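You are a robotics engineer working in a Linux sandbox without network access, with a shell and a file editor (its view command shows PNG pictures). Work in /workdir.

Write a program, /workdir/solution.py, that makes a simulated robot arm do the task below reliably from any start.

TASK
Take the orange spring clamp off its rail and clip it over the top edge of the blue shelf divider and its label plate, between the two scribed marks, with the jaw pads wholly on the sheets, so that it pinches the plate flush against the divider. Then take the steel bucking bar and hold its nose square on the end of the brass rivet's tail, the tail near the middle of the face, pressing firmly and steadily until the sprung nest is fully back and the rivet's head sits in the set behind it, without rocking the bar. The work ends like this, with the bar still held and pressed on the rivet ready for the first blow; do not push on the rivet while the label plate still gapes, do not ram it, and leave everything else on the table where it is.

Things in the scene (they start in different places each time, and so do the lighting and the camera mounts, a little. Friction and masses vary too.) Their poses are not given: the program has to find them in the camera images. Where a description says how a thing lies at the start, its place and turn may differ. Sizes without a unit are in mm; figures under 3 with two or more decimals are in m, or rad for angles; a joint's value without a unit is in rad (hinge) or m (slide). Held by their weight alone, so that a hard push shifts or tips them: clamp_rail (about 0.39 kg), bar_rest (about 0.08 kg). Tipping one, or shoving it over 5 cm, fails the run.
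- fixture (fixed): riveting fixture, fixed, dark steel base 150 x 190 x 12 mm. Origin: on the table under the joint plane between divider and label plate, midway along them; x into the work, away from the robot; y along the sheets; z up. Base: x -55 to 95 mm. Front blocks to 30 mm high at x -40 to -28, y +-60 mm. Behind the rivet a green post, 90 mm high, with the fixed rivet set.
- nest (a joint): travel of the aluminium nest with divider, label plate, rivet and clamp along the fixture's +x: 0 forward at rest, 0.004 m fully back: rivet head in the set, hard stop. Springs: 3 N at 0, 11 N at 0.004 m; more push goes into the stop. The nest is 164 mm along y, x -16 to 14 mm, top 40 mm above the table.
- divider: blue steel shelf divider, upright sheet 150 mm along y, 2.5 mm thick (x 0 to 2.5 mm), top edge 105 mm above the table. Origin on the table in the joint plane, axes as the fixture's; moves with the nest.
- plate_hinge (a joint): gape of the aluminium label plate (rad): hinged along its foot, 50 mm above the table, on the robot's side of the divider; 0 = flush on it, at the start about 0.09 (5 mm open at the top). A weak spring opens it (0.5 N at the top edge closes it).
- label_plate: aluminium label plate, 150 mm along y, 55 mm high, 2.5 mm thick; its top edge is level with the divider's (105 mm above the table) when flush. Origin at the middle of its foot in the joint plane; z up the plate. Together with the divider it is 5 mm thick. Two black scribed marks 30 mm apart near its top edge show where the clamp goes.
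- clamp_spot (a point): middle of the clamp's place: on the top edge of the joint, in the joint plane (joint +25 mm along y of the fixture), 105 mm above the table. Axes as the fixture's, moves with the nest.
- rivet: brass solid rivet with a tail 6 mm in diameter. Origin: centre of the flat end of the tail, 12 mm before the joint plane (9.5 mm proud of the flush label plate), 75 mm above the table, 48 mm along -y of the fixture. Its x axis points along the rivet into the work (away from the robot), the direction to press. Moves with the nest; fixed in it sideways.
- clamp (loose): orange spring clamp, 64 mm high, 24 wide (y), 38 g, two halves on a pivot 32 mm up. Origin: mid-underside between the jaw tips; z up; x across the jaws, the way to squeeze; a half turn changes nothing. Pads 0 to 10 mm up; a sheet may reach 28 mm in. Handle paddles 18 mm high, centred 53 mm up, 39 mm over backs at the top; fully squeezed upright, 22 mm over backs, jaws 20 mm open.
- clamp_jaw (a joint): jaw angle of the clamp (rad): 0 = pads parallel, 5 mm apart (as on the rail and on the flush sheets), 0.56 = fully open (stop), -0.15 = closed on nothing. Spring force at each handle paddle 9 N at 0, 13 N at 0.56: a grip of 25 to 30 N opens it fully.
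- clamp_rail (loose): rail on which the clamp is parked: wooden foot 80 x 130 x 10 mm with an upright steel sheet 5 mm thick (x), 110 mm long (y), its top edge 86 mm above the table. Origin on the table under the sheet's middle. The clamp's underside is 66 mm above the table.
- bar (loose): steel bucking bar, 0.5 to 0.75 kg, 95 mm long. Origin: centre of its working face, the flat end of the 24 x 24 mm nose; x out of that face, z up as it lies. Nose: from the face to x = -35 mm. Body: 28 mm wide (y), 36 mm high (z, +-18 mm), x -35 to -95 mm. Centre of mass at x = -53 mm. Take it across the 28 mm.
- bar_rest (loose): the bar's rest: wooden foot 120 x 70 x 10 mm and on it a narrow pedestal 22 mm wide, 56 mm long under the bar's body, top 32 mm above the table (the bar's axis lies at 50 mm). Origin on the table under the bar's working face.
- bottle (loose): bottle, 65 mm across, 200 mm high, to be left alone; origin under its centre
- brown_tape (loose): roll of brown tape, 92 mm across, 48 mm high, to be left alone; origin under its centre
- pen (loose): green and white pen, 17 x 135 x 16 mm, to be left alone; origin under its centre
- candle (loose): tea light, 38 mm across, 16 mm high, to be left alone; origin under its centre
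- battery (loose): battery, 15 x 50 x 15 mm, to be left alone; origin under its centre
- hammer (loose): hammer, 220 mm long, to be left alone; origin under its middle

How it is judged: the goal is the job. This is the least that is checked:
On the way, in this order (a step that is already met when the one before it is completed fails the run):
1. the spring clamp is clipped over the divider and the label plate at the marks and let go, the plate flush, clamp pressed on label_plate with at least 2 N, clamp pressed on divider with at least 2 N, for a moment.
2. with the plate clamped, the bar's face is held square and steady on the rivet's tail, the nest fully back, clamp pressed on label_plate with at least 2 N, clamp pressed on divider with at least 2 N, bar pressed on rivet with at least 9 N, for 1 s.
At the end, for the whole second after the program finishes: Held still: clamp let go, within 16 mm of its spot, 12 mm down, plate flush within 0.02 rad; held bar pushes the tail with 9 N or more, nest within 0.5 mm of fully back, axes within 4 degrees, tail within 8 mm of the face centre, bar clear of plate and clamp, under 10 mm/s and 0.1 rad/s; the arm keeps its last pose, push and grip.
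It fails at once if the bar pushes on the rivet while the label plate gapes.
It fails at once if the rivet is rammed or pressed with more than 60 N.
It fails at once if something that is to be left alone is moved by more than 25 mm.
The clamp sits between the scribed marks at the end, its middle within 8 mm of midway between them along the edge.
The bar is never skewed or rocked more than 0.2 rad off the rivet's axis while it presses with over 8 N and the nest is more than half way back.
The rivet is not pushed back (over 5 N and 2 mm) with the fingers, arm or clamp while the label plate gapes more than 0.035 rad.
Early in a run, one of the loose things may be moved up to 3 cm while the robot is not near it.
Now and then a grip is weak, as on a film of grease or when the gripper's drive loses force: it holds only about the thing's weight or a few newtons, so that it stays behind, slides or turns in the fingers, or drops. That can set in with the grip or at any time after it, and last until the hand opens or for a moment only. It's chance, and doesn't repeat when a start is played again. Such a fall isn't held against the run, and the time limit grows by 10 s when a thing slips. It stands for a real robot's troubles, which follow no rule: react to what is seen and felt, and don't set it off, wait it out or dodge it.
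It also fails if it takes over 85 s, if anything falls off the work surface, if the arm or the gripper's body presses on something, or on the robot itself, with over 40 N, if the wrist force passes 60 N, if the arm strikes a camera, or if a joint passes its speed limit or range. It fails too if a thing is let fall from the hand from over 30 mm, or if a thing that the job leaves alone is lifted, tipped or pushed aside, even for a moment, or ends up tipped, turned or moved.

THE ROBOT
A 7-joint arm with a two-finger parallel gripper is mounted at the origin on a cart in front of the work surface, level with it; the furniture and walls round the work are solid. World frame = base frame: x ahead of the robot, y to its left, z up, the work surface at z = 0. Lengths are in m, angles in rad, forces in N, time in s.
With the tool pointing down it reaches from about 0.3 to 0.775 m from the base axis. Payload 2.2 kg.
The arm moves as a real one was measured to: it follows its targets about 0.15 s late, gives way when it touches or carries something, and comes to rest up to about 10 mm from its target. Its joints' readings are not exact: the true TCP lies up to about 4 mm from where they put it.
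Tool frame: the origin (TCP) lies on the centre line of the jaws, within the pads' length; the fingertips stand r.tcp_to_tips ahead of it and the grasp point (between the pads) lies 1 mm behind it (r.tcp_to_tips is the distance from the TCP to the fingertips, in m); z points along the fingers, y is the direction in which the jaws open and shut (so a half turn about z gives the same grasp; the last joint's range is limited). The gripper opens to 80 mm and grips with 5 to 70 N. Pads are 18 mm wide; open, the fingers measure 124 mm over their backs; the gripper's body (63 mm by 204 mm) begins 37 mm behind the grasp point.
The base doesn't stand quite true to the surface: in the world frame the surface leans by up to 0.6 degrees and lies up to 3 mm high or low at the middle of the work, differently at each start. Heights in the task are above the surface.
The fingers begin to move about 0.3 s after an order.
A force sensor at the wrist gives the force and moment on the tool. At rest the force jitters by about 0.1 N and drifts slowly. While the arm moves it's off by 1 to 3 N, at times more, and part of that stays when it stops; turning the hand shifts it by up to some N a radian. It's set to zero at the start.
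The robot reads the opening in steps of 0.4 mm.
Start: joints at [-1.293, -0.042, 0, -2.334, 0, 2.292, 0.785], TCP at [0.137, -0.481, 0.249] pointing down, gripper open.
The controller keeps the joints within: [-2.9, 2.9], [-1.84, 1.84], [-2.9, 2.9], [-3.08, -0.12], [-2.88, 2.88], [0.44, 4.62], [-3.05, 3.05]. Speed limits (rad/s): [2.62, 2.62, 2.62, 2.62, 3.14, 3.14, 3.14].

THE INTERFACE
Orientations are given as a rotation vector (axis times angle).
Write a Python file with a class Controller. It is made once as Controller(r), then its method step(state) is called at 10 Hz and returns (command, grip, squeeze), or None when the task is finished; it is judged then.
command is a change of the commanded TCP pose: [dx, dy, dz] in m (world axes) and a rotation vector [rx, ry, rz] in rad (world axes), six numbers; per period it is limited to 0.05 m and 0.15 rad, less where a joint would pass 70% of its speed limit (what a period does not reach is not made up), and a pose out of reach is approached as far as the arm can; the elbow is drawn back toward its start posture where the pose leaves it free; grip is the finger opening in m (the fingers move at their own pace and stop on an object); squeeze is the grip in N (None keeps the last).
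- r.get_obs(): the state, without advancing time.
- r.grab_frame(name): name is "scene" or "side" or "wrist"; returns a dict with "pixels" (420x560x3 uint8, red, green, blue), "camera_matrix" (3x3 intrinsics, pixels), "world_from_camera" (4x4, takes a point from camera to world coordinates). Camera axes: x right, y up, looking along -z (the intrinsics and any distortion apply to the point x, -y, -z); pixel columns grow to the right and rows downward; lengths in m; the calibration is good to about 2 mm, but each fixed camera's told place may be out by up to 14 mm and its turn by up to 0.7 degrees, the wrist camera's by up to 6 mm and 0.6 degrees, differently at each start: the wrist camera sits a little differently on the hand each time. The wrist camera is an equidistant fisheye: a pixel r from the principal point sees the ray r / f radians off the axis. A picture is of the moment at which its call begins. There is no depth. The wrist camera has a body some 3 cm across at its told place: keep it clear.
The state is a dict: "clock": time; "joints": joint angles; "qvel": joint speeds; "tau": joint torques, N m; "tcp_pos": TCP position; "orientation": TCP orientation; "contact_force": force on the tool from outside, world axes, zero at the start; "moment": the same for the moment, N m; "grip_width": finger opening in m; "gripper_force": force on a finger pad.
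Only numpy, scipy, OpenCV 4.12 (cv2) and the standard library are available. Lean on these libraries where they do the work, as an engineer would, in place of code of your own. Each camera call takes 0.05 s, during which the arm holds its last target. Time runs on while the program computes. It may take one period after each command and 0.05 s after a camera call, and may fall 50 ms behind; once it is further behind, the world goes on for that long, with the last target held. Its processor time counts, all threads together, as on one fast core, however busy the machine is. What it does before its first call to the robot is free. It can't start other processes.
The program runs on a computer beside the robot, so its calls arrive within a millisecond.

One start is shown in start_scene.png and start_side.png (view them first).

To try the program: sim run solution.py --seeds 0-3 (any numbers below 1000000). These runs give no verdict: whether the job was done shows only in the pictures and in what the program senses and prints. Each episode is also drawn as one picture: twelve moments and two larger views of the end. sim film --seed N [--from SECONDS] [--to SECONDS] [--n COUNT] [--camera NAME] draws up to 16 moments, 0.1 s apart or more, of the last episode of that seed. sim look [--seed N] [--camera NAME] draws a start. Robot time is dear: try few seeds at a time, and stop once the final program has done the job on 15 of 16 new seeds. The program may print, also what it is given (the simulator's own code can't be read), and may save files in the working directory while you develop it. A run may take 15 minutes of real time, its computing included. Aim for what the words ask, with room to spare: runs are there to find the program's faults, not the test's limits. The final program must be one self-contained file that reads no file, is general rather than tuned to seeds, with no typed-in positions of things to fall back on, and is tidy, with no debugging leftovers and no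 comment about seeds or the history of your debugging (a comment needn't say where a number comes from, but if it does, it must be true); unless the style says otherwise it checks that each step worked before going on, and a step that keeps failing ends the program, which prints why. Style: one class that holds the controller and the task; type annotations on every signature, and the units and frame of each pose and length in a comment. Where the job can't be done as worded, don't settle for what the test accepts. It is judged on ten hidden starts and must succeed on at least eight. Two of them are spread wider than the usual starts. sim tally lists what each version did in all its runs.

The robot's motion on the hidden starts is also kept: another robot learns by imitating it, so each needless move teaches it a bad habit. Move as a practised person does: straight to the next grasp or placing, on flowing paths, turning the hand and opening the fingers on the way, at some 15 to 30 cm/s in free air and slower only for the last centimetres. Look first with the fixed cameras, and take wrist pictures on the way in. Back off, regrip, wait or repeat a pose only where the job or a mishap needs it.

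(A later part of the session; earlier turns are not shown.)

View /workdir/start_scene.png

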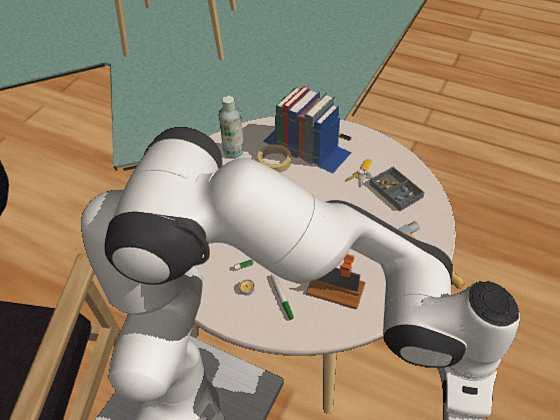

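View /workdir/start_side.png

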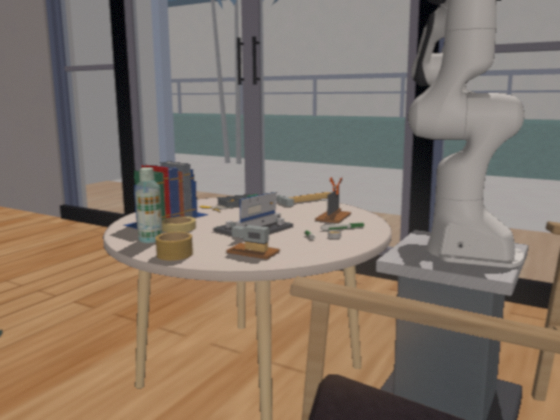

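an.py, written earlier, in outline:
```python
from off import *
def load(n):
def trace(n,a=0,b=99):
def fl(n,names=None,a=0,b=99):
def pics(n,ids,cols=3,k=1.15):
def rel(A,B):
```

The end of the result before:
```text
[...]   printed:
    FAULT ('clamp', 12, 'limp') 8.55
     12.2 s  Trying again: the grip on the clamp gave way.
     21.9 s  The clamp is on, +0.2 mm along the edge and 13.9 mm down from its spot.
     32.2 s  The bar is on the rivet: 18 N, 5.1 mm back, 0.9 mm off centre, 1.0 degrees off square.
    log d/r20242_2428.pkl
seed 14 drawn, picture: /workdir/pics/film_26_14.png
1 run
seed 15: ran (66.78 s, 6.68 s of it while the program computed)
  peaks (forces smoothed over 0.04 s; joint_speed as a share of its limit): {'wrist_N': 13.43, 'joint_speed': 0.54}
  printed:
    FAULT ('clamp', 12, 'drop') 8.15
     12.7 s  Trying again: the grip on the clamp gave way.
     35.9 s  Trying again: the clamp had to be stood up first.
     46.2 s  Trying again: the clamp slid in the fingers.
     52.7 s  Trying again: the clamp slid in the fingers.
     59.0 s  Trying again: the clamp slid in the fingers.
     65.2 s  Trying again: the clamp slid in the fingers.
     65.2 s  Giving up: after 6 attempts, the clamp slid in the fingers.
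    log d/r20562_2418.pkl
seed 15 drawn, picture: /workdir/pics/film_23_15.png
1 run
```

View /workdir/pics/film_23_15.png

```bash
cd /workdir && export OMP_NUM_THREADS=1; sim tally | tail -5; python -c "
from an import *
for n in (2421,2425,2428,2418): summ(n)
trace(2418,8,14); fl(2418,['clamp'],8,14)
log,fr,fits=load(2418)
print([(i,round(f[1]['clock'],1)) for i,f in enumerate(fr) if f[0]=='wrist'])
print([(round(L['st']['clock'],1),round(L['cpu'],1)) for L in log if L['cpu']>.3])
"
```

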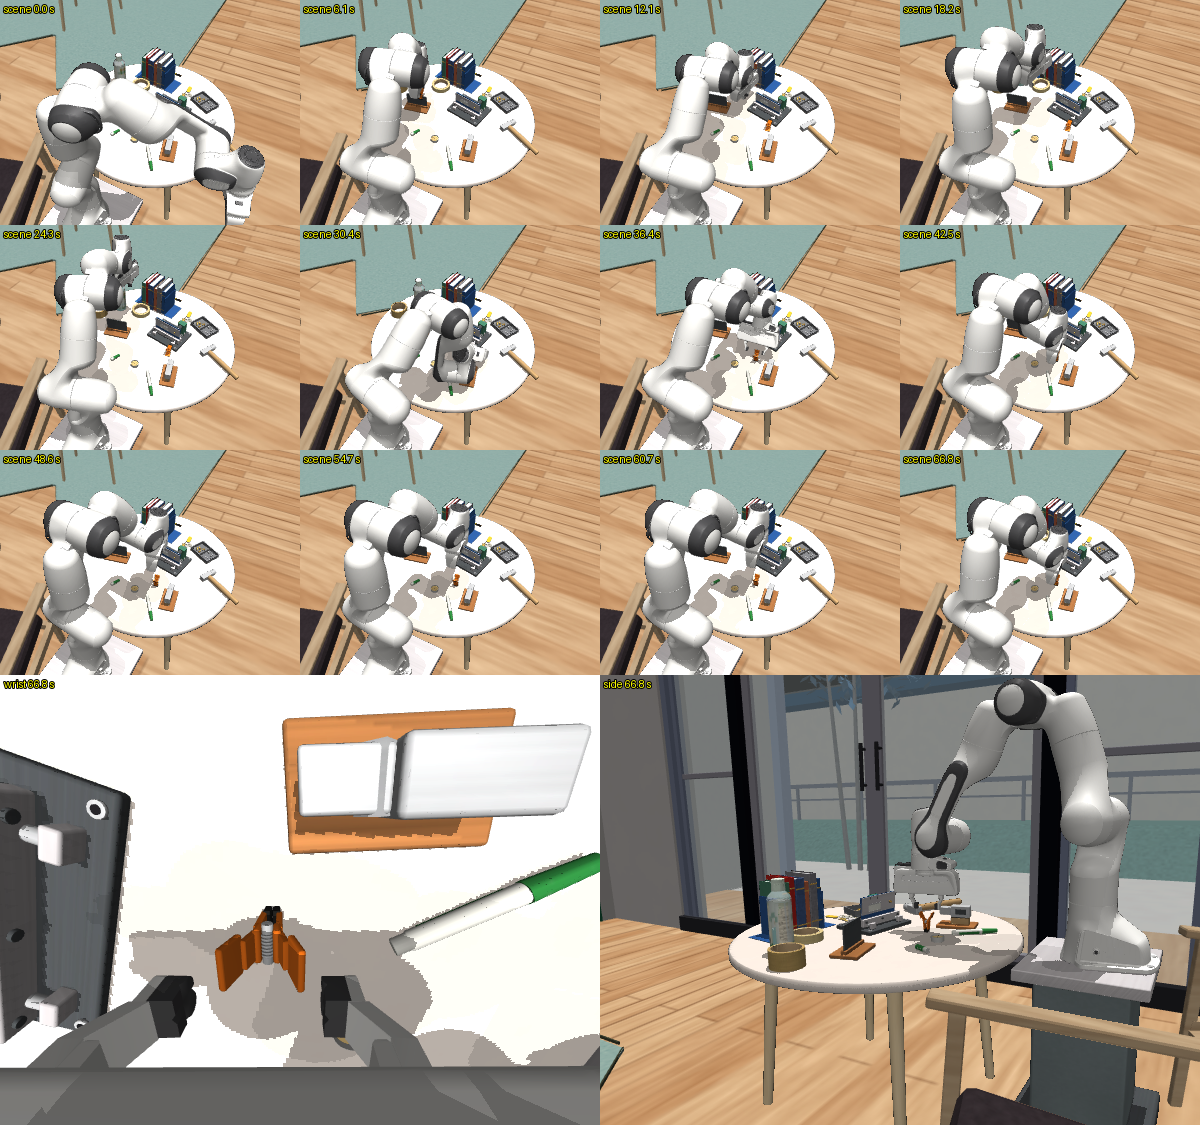

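```text
version 9, f_c.py: 1 runs, on seeds 14; peak wrist force 19 N, highest fall 0 mm, largest shift of a thing to be left alone 2 mm
version 10, f_a.py: 1 runs, on seeds 12; peak wrist force 18 N, highest fall 1 mm, largest shift of a thing to be left alone 2 mm
version 11, f_b.py: 1 runs, on seeds 13; peak wrist force 18 N, highest fall 49 mm, largest shift of a thing to be left alone 3 mm
version 12, f_d.py: 1 runs, on seeds 15; peak wrist force 13 N, highest fall 36 mm, largest shift of a thing to be left alone 5 mm
The program as it stands hasn't run.
== 2421 T 35.0
  t 5.3 held (True, False) w 21.5 err [-0.4  0.1  6.3] q7 1.91 ref [ 0.48 -0.3   0.13 -1.62 -0.    0.01]
  t 10.7 held (False, False) w 55.9 err [-0.4  0.1  7. ] q7 2.55 ref [ 0.64  0.01  0.15 -1.71 -0.    0.  ]
  t 15.9 held (False, True) w 27.6 err [-0.4 -0.3  6.4] q7 1.43 ref [ 0.5   0.34  0.06  0.05 -0.01 -0.  ]
  t 24.7 held (False, False) w 55.9 err [0.  0.9 4.9] q7 0.75 ref [ 0.51 -0.09  0.03 -0.14  0.43  0.  ]
  t 30.0 held (False, True) w 27.6 err [-0.2  0.   5.8] q7 0.83 ref [ 0.5  -0.09  0.03 -0.13 -0.02 -0.04]
  clamp on fix [ 0.9 25.1 90.4  2.9 14.2  1. ] 0.98
  clamp on fix [ 0.6 24.1 90.4  1.5  3.6  2.9] 0.0
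   clamp in hand [   -0.9    -0.1    57.9 -1573.      6.3    -2.5] [   -1.     -0.2    58.2 -1571.      6.4    -2.2] 0.97 0.97 0.89 0.88 0.90 0.93 0.93 0.88 0.89 0.93 0.95 0.94 0.93 0.94 0.96
   bar in hand [55.7 -0.  -0.1 -3.8 -2.2  0.4] [ 55.6  -0.    1.4  -8.1 -12.   16.5] 0.79 0.79 0.84 0.82 0.89 0.93 0.93 0.93 0.93 0.91 0.91 0.86 0.88 0.85 0.86 0.70 0.87 0.56 0.80 0.44 0.45 0.38 0.39 0.20 0.21 0.47 0.88 0.90 0.92 0.94 0.94 0.94 0.49 0.94 0.38 0.94 0.79 0.82 0.75 0.80 0.72 0.84 0.82 0.88 0.81 0.78 0.75 0.88 0.88 0.89 0.89 0.89 0.89
== 2425 T 42.0
  t 4.9 held (True, False) w 21.5 err [-0.4  0.2  6.5] q7 2.38 ref [ 0.51 -0.27  0.12 -2.   -0.01 -0.01]
  t 9.6 held (False, False) w 55.9 err [ 0.  -0.1  6.8] q7 2.40 ref [ 0.6  -0.07  0.15 -1.66 -0.01 -0.01]
  t 15.0 held (False, True) w 27.6 err [-0.3  0.1  6.3] q7 1.12 ref [ 0.41  0.19  0.06  0.21 -0.    0.  ]
  t 17.2 held (False, False) w 60.1 err [ -4.  -17.4   3.3] q7 0.66 ref [ 0.47 -0.09  0.1  -0.06  0.    0.  ]
  t 37.0 held (False, True) w 35.5 err [-0.5 -0.1  5.7] q7 0.39 ref [ 0.42 -0.15  0.02  0.02 -0.01 -0.01]
  clamp on fix [ 1.  25.4 89.8  1.1 19.7 -5. ] 0.99
  clamp on fix [-0.3 24.4 89.1 -0.6 16.5 -7.7] 0.92
   clamp in hand [   -0.9     0.4    58.2 -1570.2    -1.      3.8] [   -0.8     0.4    58.3 -1567.9    -0.1     6.7] 0.90 0.87 0.80 0.80 0.82 0.85 0.83 0.79 0.81 0.83 0.85 0.84 0.87 0.88
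   bar in hand [55.7 -0.1  0.2 -3.8 -0.2 -5. ] [  55.1   -0.3    5.5   -5.2   -8.2 1572.4] 0.91 0.93 0.94 0.85 0.87 0.79 0.80 0.29 0.72 0.38 0.35 0.28 0.18 0.22 0.26 0.30 0.24 0.89 0.89 0.95 0.89 0.89 0.89 0.88 0.84 0.85 0.87 0.87 0.87 0.87
== 2428 T 32.2
  t 7.0 held (True, False) w 21.5 err [-0.2 -0.   6.5] q7 -0.13 ref [ 0.39  0.17  0.12  1.36 -0.   -0.01]
  t 12.2 held (False, False) w 22.7 err [-1.  -0.   3.8] q7 -0.74 ref [ 0.58  0.11  0.06  1.7  -0.01 -0.  ]
  t 17.5 held (True, False) w 21.5 err [-2.2 -0.5  3.1] q7 -0.72 ref [ 0.57  0.11  0.06  1.7  -0.   -0.01]
  t 21.9 held (False, False) w 55.9 err [-0.6 -0.3  6.4] q7 -0.96 ref [ 0.62  0.    0.15  1.73  0.01 -0.03]
  t 26.8 held (False, True) w 27.6 err [-0.7 -0.4  6.3] q7 0.80 ref [ 0.48 -0.1   0.06 -0.3  -0.   -0.  ]
  clamp on fix [ 1.3 25.2 91.1  2.3  8.6 -6.2] 0.99
   clamp in hand [   0.1   -0.1   58.  1571.8   -1.5    5.8] [  -0.2   -1.5   59.7 1570.4  -21.9   10.3] 0.91 0.93 0.87 0.86 0.84 0.84 0.86 0.98 0.98 0.98 0.98 0.98 0.98 0.98 0.41 1.00 1.00 0.98 0.95 0.93 1.00 1.00 1.00 0.88 0.89 0.90 0.91 0.90 0.95 0.86 0.95 0.93 0.90 0.97
   bar in hand [55.4 -0.3 -0.5 -8.2 -2.3 -4.1] [55.4 -0.3 -0.7 -9.9 -1.8 -4.3] 0.96 0.96 0.96 0.81 0.90 0.94 0.94 0.92 0.90 0.94 0.87 0.87 0.87 0.87
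== 2418 T 65.2
  t 6.5 held (True, False) w 21.5 err [-0.8 -0.1  7.1] q7 2.54 ref [ 0.57  0.19  0.12 -1.36  0.01 -0.  ]
  t 12.7 held (False, False) w 55.9 err [-0.3 -0.   6.2] q7 2.67 ref [ 0.66  0.09  0.06 -1.75  0.01  0.01]
  t 31.6 held (True, False) w 24.9 err [-1.8 -0.6  6.5] q7 0.71 ref [ 0.56 -0.1   0.03  0.15 -0.8   0.02]
  t 35.9 held (False, False) w 55.9 err [0.2 0.4 6.2] q7 0.68 ref [ 0.48 -0.06  0.03  0.15  0.67 -0.01]
  t 42.9 held (True, False) w 21.5 err [-4.9 -0.8  2.9] q7 2.02 ref [ 0.48 -0.06  0.05 -1.38  0.01 -0.  ]
  t 46.2 held (False, False) w 55.9 err [-0.1  0.1  7.2] q7 2.05 ref [ 0.48 -0.06  0.06 -1.38 -0.01 -0.  ]
  t 51.0 held (True, False) w 21.5 err [-5.7 -0.8  3.2] q7 1.99 ref [ 0.48 -0.06  0.06 -1.37  0.01 -0.  ]
  t 52.7 held (False, False) w 55.9 err [-1.5 -0.1  7.3] q7 2.00 ref [ 0.48 -0.06  0.08 -1.37  0.01 -0.  ]
  t 57.3 held (True, False) w 21.5 err [-5.6 -0.4  3.2] q7 2.05 ref [ 0.48 -0.06  0.06 -1.42  0.01 -0.  ]
  t 59.0 held (False, False) w 55.9 err [-1.5  0.1  7.4] q7 2.05 ref [ 0.48 -0.06  0.08 -1.42  0.01 -0.  ]
  t 63.6 held (True, False) w 21.5 err [-6.  -0.4  3.2] q7 2.05 ref [ 0.48 -0.06  0.06 -1.42  0.01 -0.  ]
  t 65.2 held (False, False) w 55.9 err [-1.3  0.1  1. ] q7 2.06 ref [ 0.48 -0.06  0.08 -1.42  0.01 -0.  ]
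   clamp in hand [    0.2     0.5    57.4 -1571.3    -3.     -1.4] [  -9.6    6.7   62.6 1569.5    7.8 -393.4] 0.94 0.97 0.96 0.93 0.97 0.97 0.97 0.93 0.86 0.86 0.87 0.87 0.85 0.87 0.49 0.78 0.05 0.15 0.01 0.08 0.00 0.01 0.00 0.04 0.00 0.00 0.00 0.05 0.00 0.03 0.00 0.02 0.88 0.87 0.92 0.79 0.83 0.79 0.92 0.32 0.88 0.90 0.88 0.86 0.92 0.88 0.90 0.88 0.86 0.88 0.04 0.33 0.04 0.24 0.31 0.27 0.33 0.23 0.27 0.20 0.23 0.91 0.92 0.92 0.92 0.91 0.07 0.15 0.05 0.14 0.28 0.35 0.25 0.27 0.23 0.27 0.18 0.26 0.08 0.16 0.08 0.21 0.35 0.29 0.27 0.29 0.25 0.25 0.30 0.27 0.07 0.17 0.08 0.14 0.28 0.28 0.33 0.25 0.30 0.23 0.23 0.29
 8.05 f28  cpu   4 [620.8  18.9 205.3] ref [636.9  -2.4 208.3] -1.7 err [  3.4  10.6   4.9 -16.3  -8.9   5.4] F [-0.1 -0.9  0.9] w21.5 g45
 8.15 f29  cpu  95 [624.5  12.7 205. ] ref [647.7 -19.3 193.3] -1.75 err [  4.3   3.1   4.6 -29.1  -9.6   4.5] F [-0.6  0.3  0.6] w21.5 g45
 8.30 f29  cpu   4 [629.4   4.5 204.8] ref [650.  -20.  191.5] -1.75 err [  3.7  -1.3   4.4 -18.7 -12.3   2.7] F [-0.6  0.3 -0.3] w21.5 g45
 8.40 f30  cpu  87 [635.9  -2.7 203.1] ref [651.8 -21.2 189. ] -1.76 err [ -3.4  -0.9   1.7  23.  -14.6 -20.4] F [-0.4 -0.4  0.3] w21.5 g45
 8.55 f30  cpu   1 [647.4 -14.4 195.3] ref [650.  -20.  191.5] -1.75 err [ -2.6  -3.9   1.3  13.1  -8.6 -12.1] F [ 0.3 -1.9 -0.6] w23.8 g10
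 8.65 f30  cpu   2 [651.1 -15.  191.7] ref [650.  -20.  191.5] -1.75 err [ -2.2  -5.6   0.7   1.3  -4.8 -13.4] F [ 0.6  0.5 -0.4] w32.5 g8
 8.75 f31  cpu 836 [651.1 -14.7 190.3] ref [650.1 -19.  191.9] -1.75 err [  1.2  -6.5  -0.1 -19.7  -3.6  -5. ] F [ 0.1 -0.3 -0.2] w42.3 g6
 9.04 f32  cpu  47 [649.6 -14.5 189.7] ref [651.4  -3.9 192.3] -1.75 err [  0.8  -5.6   2.  -18.   -3.4  -0.7] F [ 0.4 -0.1  0.2] w59.7 g0
 9.19 f32  cpu   4 [648.3 -14.3 189.8] ref [652.9  12.2 192.2] -1.75 err [  2.2  -5.4   1.5 -14.7  -2.3   8.7] F [-0.  -0.6  0.5] w60.1 g0
 9.29 f33  cpu  41 [648.7  -9.6 190.8] ref [656.3  49.8 191.9] -1.75 err [ 0.9 -9.1  0.1 -2.  -5.1  5.8] F [ 0.1 -2.1  0.7] w57.8 g0
 9.44 f33  cpu   3 [651.6  14.4 194.1] ref [658.3  71.3 191.6] -1.75 err [ -0.9 -20.9  -3.4   0.3  -6.2  -1.6] F [ 0.4 -0.5 -1.8] w44.2 g0
 9.54 f34  cpu  63 [653.5  37.  196.5] ref [659.9  88.5 181. ] -1.75 err [ -1.5 -25.5  -6.3   5.8  -9.7  -6.5] F [-0.1 -1.   0.4] w34.4 g0
 9.69 f34  cpu   4 [655.3  77.6 196.9] ref [660.   90.  168.3] -1.75 err [  1.1 -28.5  -3.6  -3.8  -4.2  -6.2] F [-0.1  2.2  0.3] w19.3 g0
 9.79 f35  cpu  31 [655.2  89.2 192. ] ref [660.   90.  135.6] -1.75 err [  3.9 -14.6   2.   -5.6  -0.1   6.4] F [1.1 0.2 1.4] w9.4 g0
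 9.94 f35  cpu   4 [654.4  90.9 172.9] ref [660.   90.  114.2] -1.75 err [ 4.4 -0.8 14.3 -6.9  0.8 13.3] F [0.5 0.6 1.2] w0.4 g0
10.04 f36  cpu  58 [655.1  88.9 154.2] ref [660.   90.   89.6] -1.75 err [ 3.4  1.7 19.7 -4.8  1.8 13.5] F [2.4 0.2 1.6] w0.4 g0
10.19 f36  cpu   2 [655.2  88.1 116.3] ref [660.   90.   79.9] -1.75 err [ 3.2  1.6 26.8 -5.8  2.1 12.2] F [ 0.  -1.6 -1.5] w0.4 g0
10.29 f37  cpu  64 [655.1  88.1  98.2] ref [660.   90.   71.2] -1.75 err [ 3.9  1.7 18.6 -5.4  1.4 11.4] F [-0.5  0.   0.2] w0.4 g0
10.44 f37  cpu   4 [656.2  88.2  82.9] ref [660.   90.   67.6] -1.75 err [ 1.8  1.3  5.2 -5.2 -0.4  6.8] F [-0.2 -0.2 -0.8] w0.4 g0
10.54 f38  cpu  68 [658.4  88.5  82. ] ref [660.   90.   60.8] -1.75 err [-0.3  1.2 -6.2 -4.8 -1.6  2.7] F [ 0.  -0.2  0.3] w0.4 g0
10.69 f38  cpu   4 [660.1  88.7  82.4] ref [660.   90.   56.7] -1.75 err [ -0.3   1.2 -12.1  -5.4  -1.5   2.3] F [ 0.5 -0.3  0.6] w0.4 g0
10.79 f39  cpu  55 [659.8  88.7  79.4] ref [660.   90.   51.9] -1.75 err [  0.3   1.4 -10.3  -4.7  -1.6   2.6] F [ 0.6 -0.3  0.9] w0.4 g0
10.94 f39  cpu   4 [658.9  88.6  68.3] ref [660.   90.   50.6] -1.75 err [ 0.8  1.2 -3.7 -4.8 -2.3  2. ] F [-0.1 -0.2 -0.3] w0.4 g0
11.04 f39  cpu   0 [659.   88.7  61.9] ref [660.   90.   50.6] -1.75 err [ 0.4  1.3 -2.8 -4.4 -2.5  1.5] F [ 0.4  0.4 -0.5] w0.4 g0
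11.14 f39  cpu   1 [659.6  88.8  57.4] ref [660.   90.   50.6] -1.75 err [-0.4  0.9 -3.6 -4.6 -2.9  1.1] F [ 0.   0.1 -0. ] w0.4 g0
11.24 f39  cpu   3 [660.4  89.4  55.7] ref [660.   90.   50.6] -1.75 err [-0.9  0.3 -4.5 -5.9 -2.6  1.1] F [0.4 0.  0.3] w0.4 g0
11.34 f39  cpu   1 [660.8  90.   55.6] ref [660.   90.   50.6] -1.75 err [-1.  -0.5 -5.  -4.8 -2.7  0.8] F [ 0.4 -0.4  0.4] w0.4 g0
11.44 f39  cpu   4 [660.7  90.6  55.3] ref [660.   90.   50.6] -1.75 err [-0.5 -0.8 -4.2 -3.1 -2.6  2. ] F [ 0.3 -0.5  0.4] w0.4 g0
11.54 f39  cpu   6 [660.4  90.8  54.2] ref [660.   90.   50.6] -1.75 err [-0.3 -0.7 -2.4 -2.  -2.4  1.9] F [0.3 0.4 0.5] w0.4 g0
11.64 f39  cpu   1 [660.2  90.6  52.5] ref [660.   90.   50.6] -1.75 err [-0.1 -0.6 -0.6 -0.6 -2.7  1.7] F [ 0.1 -0.2  0.4] w0.4 g0
11.74 f39  cpu   2 [660.1  90.3  51. ] ref [660.   90.   50.6] -1.75 err [-0.2 -0.1  0.2 -0.1 -2.   0.9] F [ 0.2 -0.3  0.2] w0.4 g0
11.84 f39  cpu   4 [660.1  90.1  50.4] ref [660.   90.   50.6] -1.75 err [-0.4 -0.1  0.2  0.4 -1.7  0.2] F [ 0.2 -0.1  0.2] w0.4 g0
11.94 f39  cpu   3 [660.3  90.1  50.4] ref [660.   90.   50.6] -1.75 err [-0.2  0.   0.4  0.4 -1.   0.6] F [ 0.5 -0.3  0.1] w0.4 g0
12.04 f39  cpu   2 [660.3  90.2  50.4] ref [660.   90.   50.6] -1.75 err [-0.4 -0.2  0.1  0.1 -0.7 -0. ] F [ 0.2 -0.2  0.3] w6.8 g0
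12.14 f39  cpu   3 [660.3  90.2  50.4] ref [660.   90.   50.6] -1.75 err [-0.3 -0.3  0.4 -0.  -0.4  0.1] F [ 0.4 -0.4  0.4] w16.3 g0
12.24 f39  cpu   2 [660.3  90.2  50.4] ref [660.   90.   50.6] -1.75 err [-0.3 -0.2  0.1 -0.1 -0.1 -0.2] F [ 0.4 -0.3  0.3] w26.1 g0
12.34 f39  cpu   0 [660.3  90.1  50.4] ref [660.   90.   50.6] -1.75 err [-0.3  0.   0.2 -0.3  0.3 -0.3] F [ 0.3 -0.4  0.1] w36.3 g0
12.44 f39  cpu   4 [660.3  90.   50.4] ref [660.   90.   50.6] -1.75 err [-0.2 -0.   0.2  0.1  0.2  0.1] F [ 0.3 -0.1  0.3] w46.1 g0
12.54 f39  cpu   2 [660.3  90.   50.4] ref [660.   90.   50.6] -1.75 err [-0.3  0.1  0.2  0.   0.6 -0.1] F [ 0.1 -0.3  0.4] w54.4 g0
12.64 f39  cpu   0 [660.3  90.   50.4] ref [660.   90.   50.6] -1.75 err [-0.4  0.1  0.2  0.   0.4 -0.5] F [ 0.3 -0.   0.2] w55.9 g0
12.74 f39  cpu   3 [660.3  90.   50.4] ref [660.   90.   56.6] -1.75 err [-0.3 -0.1  0.1 -0.2  0.5 -0.1] F [ 0.3 -0.3  0.5] w55.9 g0
12.84 f39  cpu   2 [660.3  90.1  50.4] ref [660.   90.   68.6] -1.75 err [-0.2 -0.1  0.3 -0.1  0.5  0.1] F [ 0.1 -0.5  0.2] w55.9 g0
12.94 f39  cpu   3 [658.9  89.9  49.8] ref [660.   90.   86.6] -1.75 err [ 4.1  0.5  4.8 -0.   6.8 19.5] F [ 0.7 -0.3 -0.6] w55.9 g0
13.04 f39  cpu   2 [657.6  89.8  50.9] ref [660.   90.  110.6] -1.75 err [ 2.7  0.3  6.8  0.7  6.  16.4] F [-0.3 -0.5 -1.1] w55.9 g0
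13.14 f39  cpu   4 [659.5  90.   62. ] ref [660.  90. 131.] -1.75 err [-0.8 -0.2  0.5  2.7  5.2 12.3] F [ 0.3 -0.1 -1.9] w62.4 g0
13.24 f39  cpu   2 [662.3  90.3  84.5] ref [660.   90.  146.7] -1.75 err [-2.6 -0.4 -9.2  4.8  5.4 12.9] F [ 1.2 -1.4  0.3] w68.8 g0
13.34 f39  cpu   0 [663.7  90.4 112.1] ref [660.   90.  158.8] -1.75 err [ -2.   -0.2 -13.9   6.5   6.6  15.6] F [ 0.8 -2.2  1.3] w69.9 g0
13.44 f39  cpu   2 [663.2  90.3 135.2] ref [660.2  90.  168.1] -1.75 err [ -0.7  -0.1 -12.3   7.    7.3  16.2] F [ 0.1 -1.1  0.7] w69.9 g0
13.54 f39  cpu   1 [661.5  90.1 149.1] ref [660.5  90.  175.2] -1.75 err [ 0.4  0.1 -5.2  7.3  6.8 14.4] F [-0.7 -0.4 -0.1] w69.9 g0
13.64 f39  cpu   2 [661.1  90.  156.6] ref [660.9  90.  180.7] -1.75 err [-0.9  0.1  1.3  7.   4.6  7.7] F [ 0.6 -0.2  0.1] w69.9 g0
13.74 f39  cpu   5 [661.4  90.  161.9] ref [661.5  89.9 184.9] -1.75 err [-0.9 -0.   5.3  7.3  3.1  5. ] F [ 0.5 -0.3 -0.6] w69.9 g0
13.84 f39  cpu   4 [661.4  90.  166.8] ref [662.2  89.9 188.1] -1.75 err [-0.3  0.   6.6  6.9  2.2  3.6] F [ 0.1 -0.4 -0.1] w69.9 g0
13.94 f39  cpu   2 [661.1  89.9 172. ] ref [663.3  89.8 189.9] -1.75 err [0.7 0.2 6.2 7.  1.8 3. ] F [ 0.3  0.6 -0. ] w69.9 g0
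f29 8.15 clamp   H 94/97/99 0.97 [ 0.3  0.4 57.3] [-1.571 -0.002 -0.003]
f30 8.40 clamp   H 90/97/99 0.93 [ 0.3  0.4 57.3] [-1.571 -0.002 -0.003]
f31 8.75 clamp   H 80/93/95 0.86 [ 0.1  0.5 52.7] [-1.575 -0.011 -0.01 ]
f31 8.75 clamp   H 80/93/95 0.86 [ 0.1  0.4 52.7] [-1.575 -0.01  -0.011]
f31 8.75 clamp   H 81/93/95 0.87 [ 0.   0.4 52.7] [-1.576 -0.009 -0.009]
f31 8.75 clamp   H 81/93/95 0.87 [ 0.2  0.5 52.7] [-1.575 -0.011 -0.013]
f31 8.75 clamp   H 80/94/95 0.85 [ 0.   0.4 52.7] [-1.577 -0.01  -0.008]
f31 8.75 clamp   H 81/93/95 0.87 [ 0.2  0.5 52.7] [-1.574 -0.011 -0.015]
f31 8.75 clamp   H 42/86/87 0.49 [-6.7  0.4 52.8] [-1.585 -0.008  0.147]
f31 8.75 clamp   H 76/98/100 0.78 [ 1.   0.6 53. ] [-1.568 -0.013 -0.042]
f32 9.04 clamp   H 5/100/102 0.05 [ 0.1  0.4 52.6] [-1.576 -0.009 -0.009]
f32 9.04 clamp   H 13/86/100 0.15 [-6.1  0.3 46.3] [-1.577 -0.008  0.077]
f33 9.29 clamp   H 1/101/103 0.01 [ 0.1  0.4 52.7] [-1.576 -0.009 -0.009]
f33 9.29 clamp   H 8/97/105 0.08 [ 6.9  0.3 46.9] [-1.575 -0.009 -0.121]
f34 9.54 clamp   H 0/85/87 0.00 [ 0.   0.4 52.7] [-1.576 -0.009 -0.009]
f34 9.54 clamp   H 1/99/99 0.01 [ 5.3  0.4 55.9] [-1.576 -0.009 -0.018]
f35 9.79 clamp   H 0/60/60 0.00 [ 0.   0.4 52.7] [-1.576 -0.009 -0.009]
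f35 9.79 clamp   H 2/56/56 0.04 [-0.1  0.4 50.6] [-1.576 -0.009 -0.02 ]
f36 10.04 clamp   H 0/58/58 0.00 [ 0.   0.4 52.7] [-1.576 -0.009 -0.009]
f36 10.04 clamp   H 0/58/58 0.00 [ 0.1  0.4 52.6] [-1.576 -0.009 -0.009]
f37 10.29 clamp   H 0/58/58 0.00 [ 0.   0.4 52.7] [-1.576 -0.009 -0.009]
f37 10.29 clamp   H 3/60/60 0.05 [10.7  0.4 44.6] [-1.574 -0.01  -0.225]
f38 10.54 clamp   H 0/58/58 0.00 [ 0.   0.4 52.7] [-1.576 -0.009 -0.009]
f38 10.54 clamp   H 2/61/61 0.03 [ 2.5  0.4 54.5] [-1.576 -0.01  -0.032]
f39 10.79 clamp   H 0/58/58 0.00 [ 0.   0.4 52.7] [-1.576 -0.009 -0.009]
f39 10.79 clamp   H 1/59/59 0.02 [ 3.   0.4 53.2] [-1.576 -0.009 -0.04 ]
[(2, 0.2), (3, 0.5), (4, 0.7), (5, 0.9), (6, 1.2), (7, 1.4), (8, 1.7), (9, 1.9), (10, 2.2), (11, 2.5), (12, 2.7), (13, 3.0), (14, 3.2), (15, 3.5), (16, 3.7), (17, 4.0), (18, 4.2), (19, 4.5), (20, 4.7), (21, 5.0), (23, 6.7), (24, 6.9), (25, 7.2), (26, 7.4), (27, 7.7), (28, 7.9), (29, 8.2), (30, 8.4), (31, 8.8), (32, 9.0), (33, 9.3), (34, 9.5), (35, 9.8), (36, 10.0), (37, 10.3), (38, 10.5), (39, 10.8), (40, 14.1), (41, 16.2), (42, 18.4), (43, 21.0), (44, 23.3), (45, 26.1), (46, 26.6), (47, 26.8), (48, 27.1), (49, 27.3), (50, 27.6), (51, 27.8), (52, 28.1), (53, 28.3), (54, 28.6), (55, 28.8), (56, 29.1), (57, 29.3), (58, 29.6), (59, 29.8), (60, 31.6), (61, 31.9), (62, 32.1), (63, 32.4), (64, 32.6), (65, 32.9), (66, 33.1), (67, 33.4), (68, 33.6), (69, 33.9), (70, 34.1), (71, 38.1), (72, 38.6), (73, 38.8), (74, 39.1), (75, 39.3), (76, 39.6), (77, 39.8), (78, 40.1), (79, 40.3), (80, 40.6), (81, 40.8), (82, 41.1), (83, 41.3), (84, 43.0), (85, 43.2), (86, 43.5), (87, 43.8), (88, 44.0), (89, 44.3), (90, 44.5), (91, 47.6), (92, 48.1), (93, 48.4), (94, 48.6), (95, 48.9), (96, 49.1), (97, 49.4), (98, 51.1), (99, 51.4), (100, 51.6), (101, 54.0), (102, 54.4), (103, 54.7), (104, 54.9), (105, 55.2), (106, 55.4), (107, 55.7), (108, 57.4), (109, 57.7), (110, 57.9), (111, 60.3), (112, 60.7), (113, 61.0), (114, 61.2), (115, 61.5), (116, 61.7),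 (117, 62.0), (118, 63.7), (119, 64.0), (120, 64.2), (123, 64.2)]
[(0.0, 0.6), (8.8, 0.8), (14.1, 3.9), (16.2, 3.1), (18.4, 3.8), (21.0, 2.9), (23.3, 3.9), (26.1, 1.5), (31.6, 0.8), (38.1, 1.7), (43.5, 0.7), (47.6, 0.9), (51.6, 0.6), (54.0, 1.3), (57.9, 0.7), (60.3, 1.2), (64.2, 0.5)]
```

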